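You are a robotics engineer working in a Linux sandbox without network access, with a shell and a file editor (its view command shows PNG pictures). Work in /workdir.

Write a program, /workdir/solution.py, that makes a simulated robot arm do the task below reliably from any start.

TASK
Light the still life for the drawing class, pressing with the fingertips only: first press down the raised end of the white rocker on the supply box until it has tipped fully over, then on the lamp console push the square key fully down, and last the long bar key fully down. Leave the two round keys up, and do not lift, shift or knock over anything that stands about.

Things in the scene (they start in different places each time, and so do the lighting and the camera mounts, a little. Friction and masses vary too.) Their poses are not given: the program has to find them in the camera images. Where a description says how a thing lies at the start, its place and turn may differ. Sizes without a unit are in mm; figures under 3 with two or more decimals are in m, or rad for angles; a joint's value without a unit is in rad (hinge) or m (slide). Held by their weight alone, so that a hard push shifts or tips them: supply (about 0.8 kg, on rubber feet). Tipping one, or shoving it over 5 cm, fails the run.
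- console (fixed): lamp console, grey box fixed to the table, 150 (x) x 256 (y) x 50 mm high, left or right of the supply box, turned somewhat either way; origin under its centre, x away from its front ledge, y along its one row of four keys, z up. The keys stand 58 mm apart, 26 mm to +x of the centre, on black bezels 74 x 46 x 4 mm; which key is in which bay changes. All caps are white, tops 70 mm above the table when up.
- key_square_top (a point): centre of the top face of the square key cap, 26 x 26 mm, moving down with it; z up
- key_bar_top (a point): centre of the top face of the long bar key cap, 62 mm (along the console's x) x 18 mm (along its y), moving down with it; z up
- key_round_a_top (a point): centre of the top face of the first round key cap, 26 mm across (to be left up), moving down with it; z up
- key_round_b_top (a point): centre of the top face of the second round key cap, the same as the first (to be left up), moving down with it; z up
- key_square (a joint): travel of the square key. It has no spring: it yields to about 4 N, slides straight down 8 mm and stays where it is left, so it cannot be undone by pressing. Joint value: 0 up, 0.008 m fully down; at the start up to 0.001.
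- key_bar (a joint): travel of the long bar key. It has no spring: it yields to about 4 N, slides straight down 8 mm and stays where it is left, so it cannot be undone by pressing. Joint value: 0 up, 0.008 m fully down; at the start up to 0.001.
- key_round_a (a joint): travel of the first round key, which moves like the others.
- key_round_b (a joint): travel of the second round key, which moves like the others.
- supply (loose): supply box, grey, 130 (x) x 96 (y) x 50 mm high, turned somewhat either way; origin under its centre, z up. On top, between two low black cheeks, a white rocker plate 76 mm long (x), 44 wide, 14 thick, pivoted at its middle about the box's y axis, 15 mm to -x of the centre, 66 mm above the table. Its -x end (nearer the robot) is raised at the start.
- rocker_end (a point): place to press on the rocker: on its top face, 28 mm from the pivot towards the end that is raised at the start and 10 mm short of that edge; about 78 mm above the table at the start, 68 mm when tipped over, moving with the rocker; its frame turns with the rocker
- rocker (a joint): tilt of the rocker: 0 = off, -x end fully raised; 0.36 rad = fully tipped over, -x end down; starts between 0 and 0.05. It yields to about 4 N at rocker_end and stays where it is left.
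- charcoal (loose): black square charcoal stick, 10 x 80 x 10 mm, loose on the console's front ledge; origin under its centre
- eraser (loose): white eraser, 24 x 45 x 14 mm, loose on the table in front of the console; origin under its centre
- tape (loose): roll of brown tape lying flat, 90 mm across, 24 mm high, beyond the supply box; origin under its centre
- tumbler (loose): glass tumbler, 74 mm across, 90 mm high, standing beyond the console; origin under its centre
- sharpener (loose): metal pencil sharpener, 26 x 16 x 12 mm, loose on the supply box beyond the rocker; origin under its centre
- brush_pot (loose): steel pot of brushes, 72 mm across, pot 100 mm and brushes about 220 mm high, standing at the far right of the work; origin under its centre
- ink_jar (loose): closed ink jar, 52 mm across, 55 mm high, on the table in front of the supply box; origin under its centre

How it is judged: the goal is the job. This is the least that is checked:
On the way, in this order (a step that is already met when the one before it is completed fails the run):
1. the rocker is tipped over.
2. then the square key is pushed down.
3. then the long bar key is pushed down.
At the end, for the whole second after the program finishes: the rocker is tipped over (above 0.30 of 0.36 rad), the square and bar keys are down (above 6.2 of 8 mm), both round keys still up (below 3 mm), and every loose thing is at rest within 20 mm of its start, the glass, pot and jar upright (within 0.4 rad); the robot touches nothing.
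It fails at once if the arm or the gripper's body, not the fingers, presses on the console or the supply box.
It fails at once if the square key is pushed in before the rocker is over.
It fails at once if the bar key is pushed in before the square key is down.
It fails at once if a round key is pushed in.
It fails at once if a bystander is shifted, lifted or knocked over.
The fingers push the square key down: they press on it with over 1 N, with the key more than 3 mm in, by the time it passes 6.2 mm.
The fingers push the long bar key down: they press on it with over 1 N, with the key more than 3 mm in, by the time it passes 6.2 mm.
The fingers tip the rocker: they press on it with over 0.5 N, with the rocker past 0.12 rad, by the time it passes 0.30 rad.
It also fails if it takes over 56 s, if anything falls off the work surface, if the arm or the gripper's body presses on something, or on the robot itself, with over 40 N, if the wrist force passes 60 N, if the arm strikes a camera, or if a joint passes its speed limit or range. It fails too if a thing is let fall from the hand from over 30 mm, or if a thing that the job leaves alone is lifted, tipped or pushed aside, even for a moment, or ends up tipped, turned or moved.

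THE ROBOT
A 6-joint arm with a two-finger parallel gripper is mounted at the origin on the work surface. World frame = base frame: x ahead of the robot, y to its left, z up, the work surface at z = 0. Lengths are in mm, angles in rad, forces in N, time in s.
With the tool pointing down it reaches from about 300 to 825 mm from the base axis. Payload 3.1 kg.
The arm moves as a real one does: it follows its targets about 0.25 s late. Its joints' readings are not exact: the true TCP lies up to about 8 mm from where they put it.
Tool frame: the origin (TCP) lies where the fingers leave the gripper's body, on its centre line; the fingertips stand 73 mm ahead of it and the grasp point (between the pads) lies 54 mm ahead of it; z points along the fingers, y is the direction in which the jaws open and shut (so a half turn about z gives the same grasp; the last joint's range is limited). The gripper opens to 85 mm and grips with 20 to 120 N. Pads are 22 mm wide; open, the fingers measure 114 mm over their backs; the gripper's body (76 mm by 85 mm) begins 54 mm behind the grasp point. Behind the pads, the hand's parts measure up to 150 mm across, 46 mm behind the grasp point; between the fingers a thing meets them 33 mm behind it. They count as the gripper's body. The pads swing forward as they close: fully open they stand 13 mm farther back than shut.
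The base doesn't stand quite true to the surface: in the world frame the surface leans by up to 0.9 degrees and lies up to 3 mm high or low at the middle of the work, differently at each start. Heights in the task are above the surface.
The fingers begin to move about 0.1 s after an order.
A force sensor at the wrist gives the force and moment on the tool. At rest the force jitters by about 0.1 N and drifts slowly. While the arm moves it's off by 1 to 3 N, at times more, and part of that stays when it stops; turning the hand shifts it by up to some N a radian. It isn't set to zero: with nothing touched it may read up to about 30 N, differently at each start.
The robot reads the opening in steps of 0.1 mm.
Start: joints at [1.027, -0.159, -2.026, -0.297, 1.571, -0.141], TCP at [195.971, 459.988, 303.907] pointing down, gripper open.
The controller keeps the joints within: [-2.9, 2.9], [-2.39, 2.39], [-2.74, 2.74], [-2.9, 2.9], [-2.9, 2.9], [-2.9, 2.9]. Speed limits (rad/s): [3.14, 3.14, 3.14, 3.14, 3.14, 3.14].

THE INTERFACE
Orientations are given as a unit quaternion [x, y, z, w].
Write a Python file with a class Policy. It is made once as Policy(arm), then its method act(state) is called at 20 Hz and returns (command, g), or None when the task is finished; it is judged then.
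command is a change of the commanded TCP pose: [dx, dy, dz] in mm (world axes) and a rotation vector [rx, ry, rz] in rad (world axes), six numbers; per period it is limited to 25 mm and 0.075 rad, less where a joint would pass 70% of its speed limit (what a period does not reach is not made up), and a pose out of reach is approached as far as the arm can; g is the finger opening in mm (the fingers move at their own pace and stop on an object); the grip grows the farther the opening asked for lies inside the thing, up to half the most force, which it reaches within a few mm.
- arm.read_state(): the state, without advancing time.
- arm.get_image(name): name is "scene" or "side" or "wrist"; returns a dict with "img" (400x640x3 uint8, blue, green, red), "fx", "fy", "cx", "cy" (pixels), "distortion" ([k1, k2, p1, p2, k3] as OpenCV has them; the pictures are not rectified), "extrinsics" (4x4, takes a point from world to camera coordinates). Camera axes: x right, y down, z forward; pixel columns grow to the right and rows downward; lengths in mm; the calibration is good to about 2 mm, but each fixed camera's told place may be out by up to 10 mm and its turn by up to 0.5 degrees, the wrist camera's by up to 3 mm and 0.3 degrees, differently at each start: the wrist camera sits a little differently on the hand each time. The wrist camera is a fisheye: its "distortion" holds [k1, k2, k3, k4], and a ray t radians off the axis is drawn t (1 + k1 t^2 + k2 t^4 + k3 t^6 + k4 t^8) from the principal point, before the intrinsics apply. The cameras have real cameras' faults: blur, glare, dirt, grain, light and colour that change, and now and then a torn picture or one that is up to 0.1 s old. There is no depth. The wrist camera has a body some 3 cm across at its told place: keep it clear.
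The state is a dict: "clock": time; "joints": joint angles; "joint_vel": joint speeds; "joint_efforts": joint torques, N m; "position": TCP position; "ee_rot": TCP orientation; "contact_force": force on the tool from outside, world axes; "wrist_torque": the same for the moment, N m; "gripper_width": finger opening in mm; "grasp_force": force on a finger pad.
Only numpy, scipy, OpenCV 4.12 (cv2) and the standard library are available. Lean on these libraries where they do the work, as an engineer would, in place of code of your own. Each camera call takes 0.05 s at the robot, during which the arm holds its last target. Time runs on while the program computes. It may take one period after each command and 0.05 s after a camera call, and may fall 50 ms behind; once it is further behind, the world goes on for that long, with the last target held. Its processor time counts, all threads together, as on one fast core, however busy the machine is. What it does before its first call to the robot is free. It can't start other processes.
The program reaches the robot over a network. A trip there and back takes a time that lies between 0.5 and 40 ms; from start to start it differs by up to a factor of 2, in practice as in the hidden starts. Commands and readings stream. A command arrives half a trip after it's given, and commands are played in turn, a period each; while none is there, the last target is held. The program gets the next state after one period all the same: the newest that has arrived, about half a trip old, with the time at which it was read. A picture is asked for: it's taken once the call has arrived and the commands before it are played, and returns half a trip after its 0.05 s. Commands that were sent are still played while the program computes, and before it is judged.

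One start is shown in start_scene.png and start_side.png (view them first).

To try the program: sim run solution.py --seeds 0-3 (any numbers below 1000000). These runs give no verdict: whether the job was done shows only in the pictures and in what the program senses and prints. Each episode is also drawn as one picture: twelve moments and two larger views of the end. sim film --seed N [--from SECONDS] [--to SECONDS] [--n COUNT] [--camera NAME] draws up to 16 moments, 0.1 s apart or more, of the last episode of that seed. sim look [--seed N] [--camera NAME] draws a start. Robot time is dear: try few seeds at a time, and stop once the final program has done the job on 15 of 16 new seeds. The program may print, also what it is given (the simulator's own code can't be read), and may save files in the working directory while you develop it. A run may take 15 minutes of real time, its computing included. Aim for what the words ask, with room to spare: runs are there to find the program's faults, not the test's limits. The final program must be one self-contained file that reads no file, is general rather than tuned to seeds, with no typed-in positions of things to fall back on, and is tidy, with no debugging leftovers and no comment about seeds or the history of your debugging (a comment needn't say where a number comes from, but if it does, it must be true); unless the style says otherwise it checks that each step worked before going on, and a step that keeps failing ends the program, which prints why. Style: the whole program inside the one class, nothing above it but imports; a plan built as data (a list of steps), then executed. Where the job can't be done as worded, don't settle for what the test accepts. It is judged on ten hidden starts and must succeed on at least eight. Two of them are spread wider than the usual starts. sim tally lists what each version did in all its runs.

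View /workdir/start_scene.png

View /workdir/start_side.png

```bash
cd /workdir; ls -la; sim --help; sim run --help; sim look --help; sim film --help; nproc; python3 -V
```

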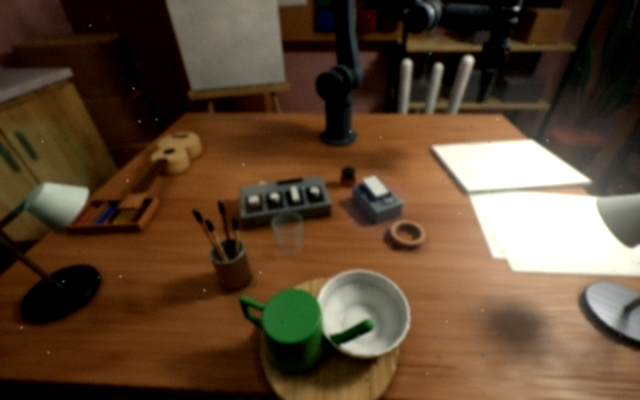

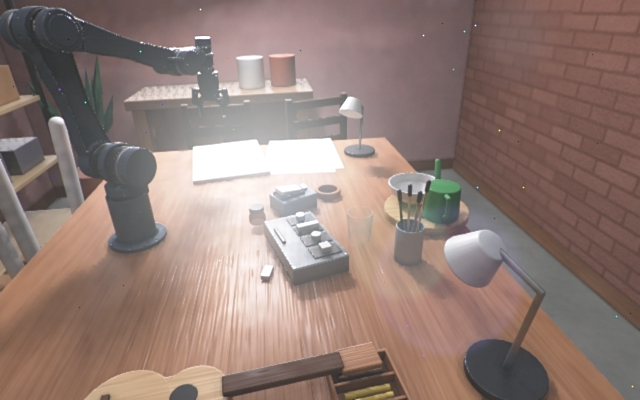

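```text
total 612
drwxr-xr-x  3 agent agent   4096 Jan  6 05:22 .
drwxr-xr-x 23 root  root    4096 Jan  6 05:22 ..
drwxr-xr-x  2 agent agent   4096 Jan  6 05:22 pics
-rw-r--r--  1 agent agent 313735 Jan  1  1970 start_scene.png
-rw-r--r--  1 agent agent 297251 Jan  1  1970 start_side.png
usage: sim [-h] {run,look,film,tally} ...

positional arguments:
  {run,look,film,tally}

options:
  -h, --help            show this help message and exit
usage: sim run [-h] [--seeds SEEDS] [--film] program

positional arguments:
  program

options:
  -h, --help     show this help message and exit
  --seeds SEEDS
  --film
usage: sim look [-h] [--seed SEED] [--camera CAMERA]

options:
  -h, --help       show this help message and exit
  --seed SEED
  --camera CAMERA
usage: sim film [-h] [--seed SEED] [--from START] [--to STOP] [--n N]
                [--camera CAMERA]

options:
  -h, --help       show this help message and exit
  --seed SEED
  --from START
  --to STOP
  --n N
  --camera CAMERA
4
Python 3.13.15
```

```bash
cd /workdir; sim look --seed 0 --camera wrist; sim look --seed 1; sim look --seed 2 --camera scene; ls pics; python3 -c "import scipy,numpy,cv2;print(scipy.__version__,numpy.__version__,cv2.__version__)"; python3 -c "import matplotlib"; sim tally
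```

```text
picture: /workdir/pics/look_1.png
picture: /workdir/pics/look_2.png
picture: /workdir/pics/look_3.png
look_1.png
look_2.png
look_3.png
1.16.1 2.3.5 4.12.0
no runs yet
Traceback (most recent call last):
  File "<string>", line 1, in <module>
    import matplotlib
ModuleNotFoundError: No module named 'matplotlib'
```

View /workdir/pics/look_1.png

View /workdir/pics/look_2.png

View /workdir/pics/look_3.png

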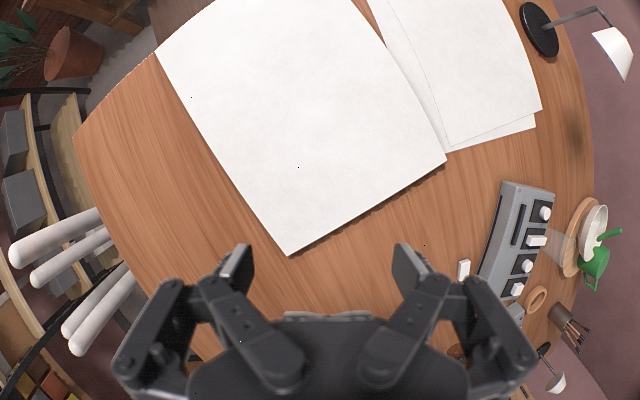

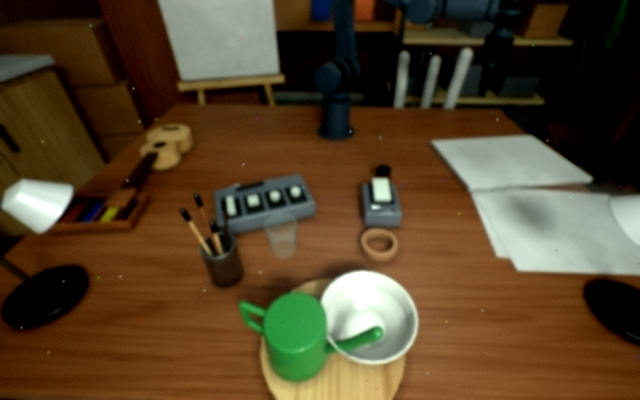

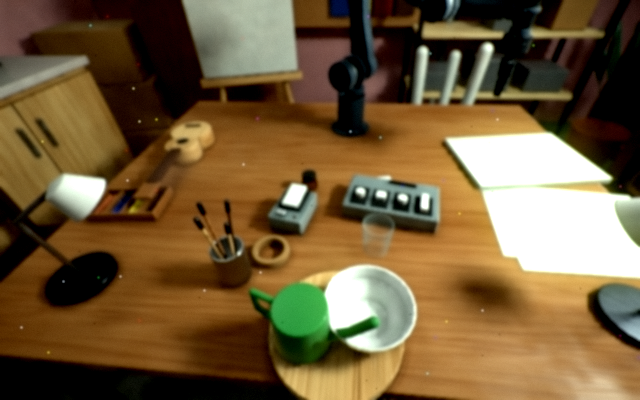

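```bash
mkdir -p /workdir/dev/data; cd /workdir; cat > dev/probe.py <<'E'
import numpy as np, cv2, pickle, time
from scipy.spatial.transform import Rotation as R
class Policy:
    def __init__(s, arm):
        s.arm=arm; s.g=s.run(); s.st=None
    def act(s,st):
        s.st=st
        return next(s.g,None)
    def run(s):
        np.set_printoptions(precision=3,suppress=True)
        print(s.st)
        for n in ['scene','side','wrist']:
            im=s.arm.get_image(n); print(n,{k:v for k,v in im.items() if k!='img'}); T=np.linalg.inv(im['extrinsics']); print(T)
        H=np.eye(4); H[:3,:3]=R.from_quat(s.st['ee_rot']).as_matrix(); H[:3,3]=s.st['position']
        print(H); print(np.linalg.inv(H)@T)
        yield np.zeros(6),85
E
sim run dev/probe.py --seeds 0
```

```text
seed 0: ran (1.57 s)
  peaks (forces smoothed over 0.04 s; joint_speed as a share of its limit): {'wrist_N': 0.03, 'joint_speed': 0.0}
  printed:
    {'clock': 0.0, 'joints': array([ 1.028, -0.159, -2.026, -0.289,  1.574, -0.141]), 'joint_vel': array([-0.   , -0.001,  0.001, -0.   , -0.001, -0.   ]), 'joint_efforts': array([ -0.027, -23.85 ,  27.572,  -4.614,  -0.007,   0.005]), 'position': array([194.499, 459.323, 302.172]), 'ee_rot': array([ 0.834,  0.552, -0.004,  0.   ]), 'contact_force': array([ 2.398,  4.615, -7.73 ]), 'wrist_torque': array([ 0.111, -0.141, -0.049]), 'grasp_force': 0.0, 'gripper_width': 85.36200000000001}
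    scene {'fx': 293.4666666666667, 'fy': 293.4666666666667, 'cx': 327.0333333333333, 'cy': 193.56666666666666, 'distortion': array([0., 0., 0., 0., 0.]), 'extrinsics': array([[  -0.078,    0.997,    0.018,   69.494],
           [   0.641,    0.063,   -0.765, -268.817],
           [  -0.763,   -0.048,   -0.644, 1251.245],
           [   0.   ,    0.   ,    0.   ,    1.   ]])}
    [[  -0.078    0.641   -0.763 1132.961]
     [   0.997    0.063   -0.048    8.169]
     [   0.018   -0.765   -0.644  599.199]
     [   0.       0.       0.       1.   ]]
    side {'fx': 392.58, 'fy': 392.03, 'cx': 317.79, 'cy': 199.69, 'distortion': array([-0.055,  0.061, -0.   ,  0.001, -0.021]), 'extrinsics': array([[   0.994,   -0.107,    0.004, -527.723],
           [  -0.045,   -0.45 ,   -0.892,   72.084],
           [   0.098,    0.887,   -0.452, 1162.274],
           [   0.   ,    0.   ,    0.   ,    1.   ]])}
    [[    0.994    -0.045     0.098   414.578]
     [   -0.107    -0.45      0.887 -1054.574]
     [    0.004    -0.892    -0.452   592.087]
     [    0.        0.        0.        1.   ]]
    wrist {'fx': 247.14000000000001, 'fy': 247.24400000000003, 'cx': 317.41999999999996, 'cy': 201.988, 'distortion': array([-0.022,  0.002, -0.001, -0.   ]), 'extrinsics': array([[  0.92 ,  -0.392,  -0.004,   5.352],
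           [ -0.375,  -0.883,   0.283, 440.253],
           [ -0.114,  -0.259,  -0.959, 518.72 ],
           [  0.   ,   0.   ,   0.   ,   1.   ]])}
    [[  0.92   -0.375  -0.114 219.585]
     [ -0.392  -0.883  -0.259 525.086]
     [ -0.004   0.283  -0.959 372.813]
     [  0.      0.      0.      1.   ]]
    [[  0.391   0.92   -0.007 194.499]
     [  0.92   -0.391  -0.005 459.323]
     [ -0.007  -0.004  -1.    302.172]
     [  0.      0.      0.      1.   ]]
    [[ -0.001  -0.961  -0.276  69.815]
     [  1.     -0.001   0.     -2.955]
     [ -0.001  -0.276   0.961 -71.144]
     [  0.      0.      0.      1.   ]]
seed 0 drawn, picture: /workdir/pics/film_1_0.png
1 run
```

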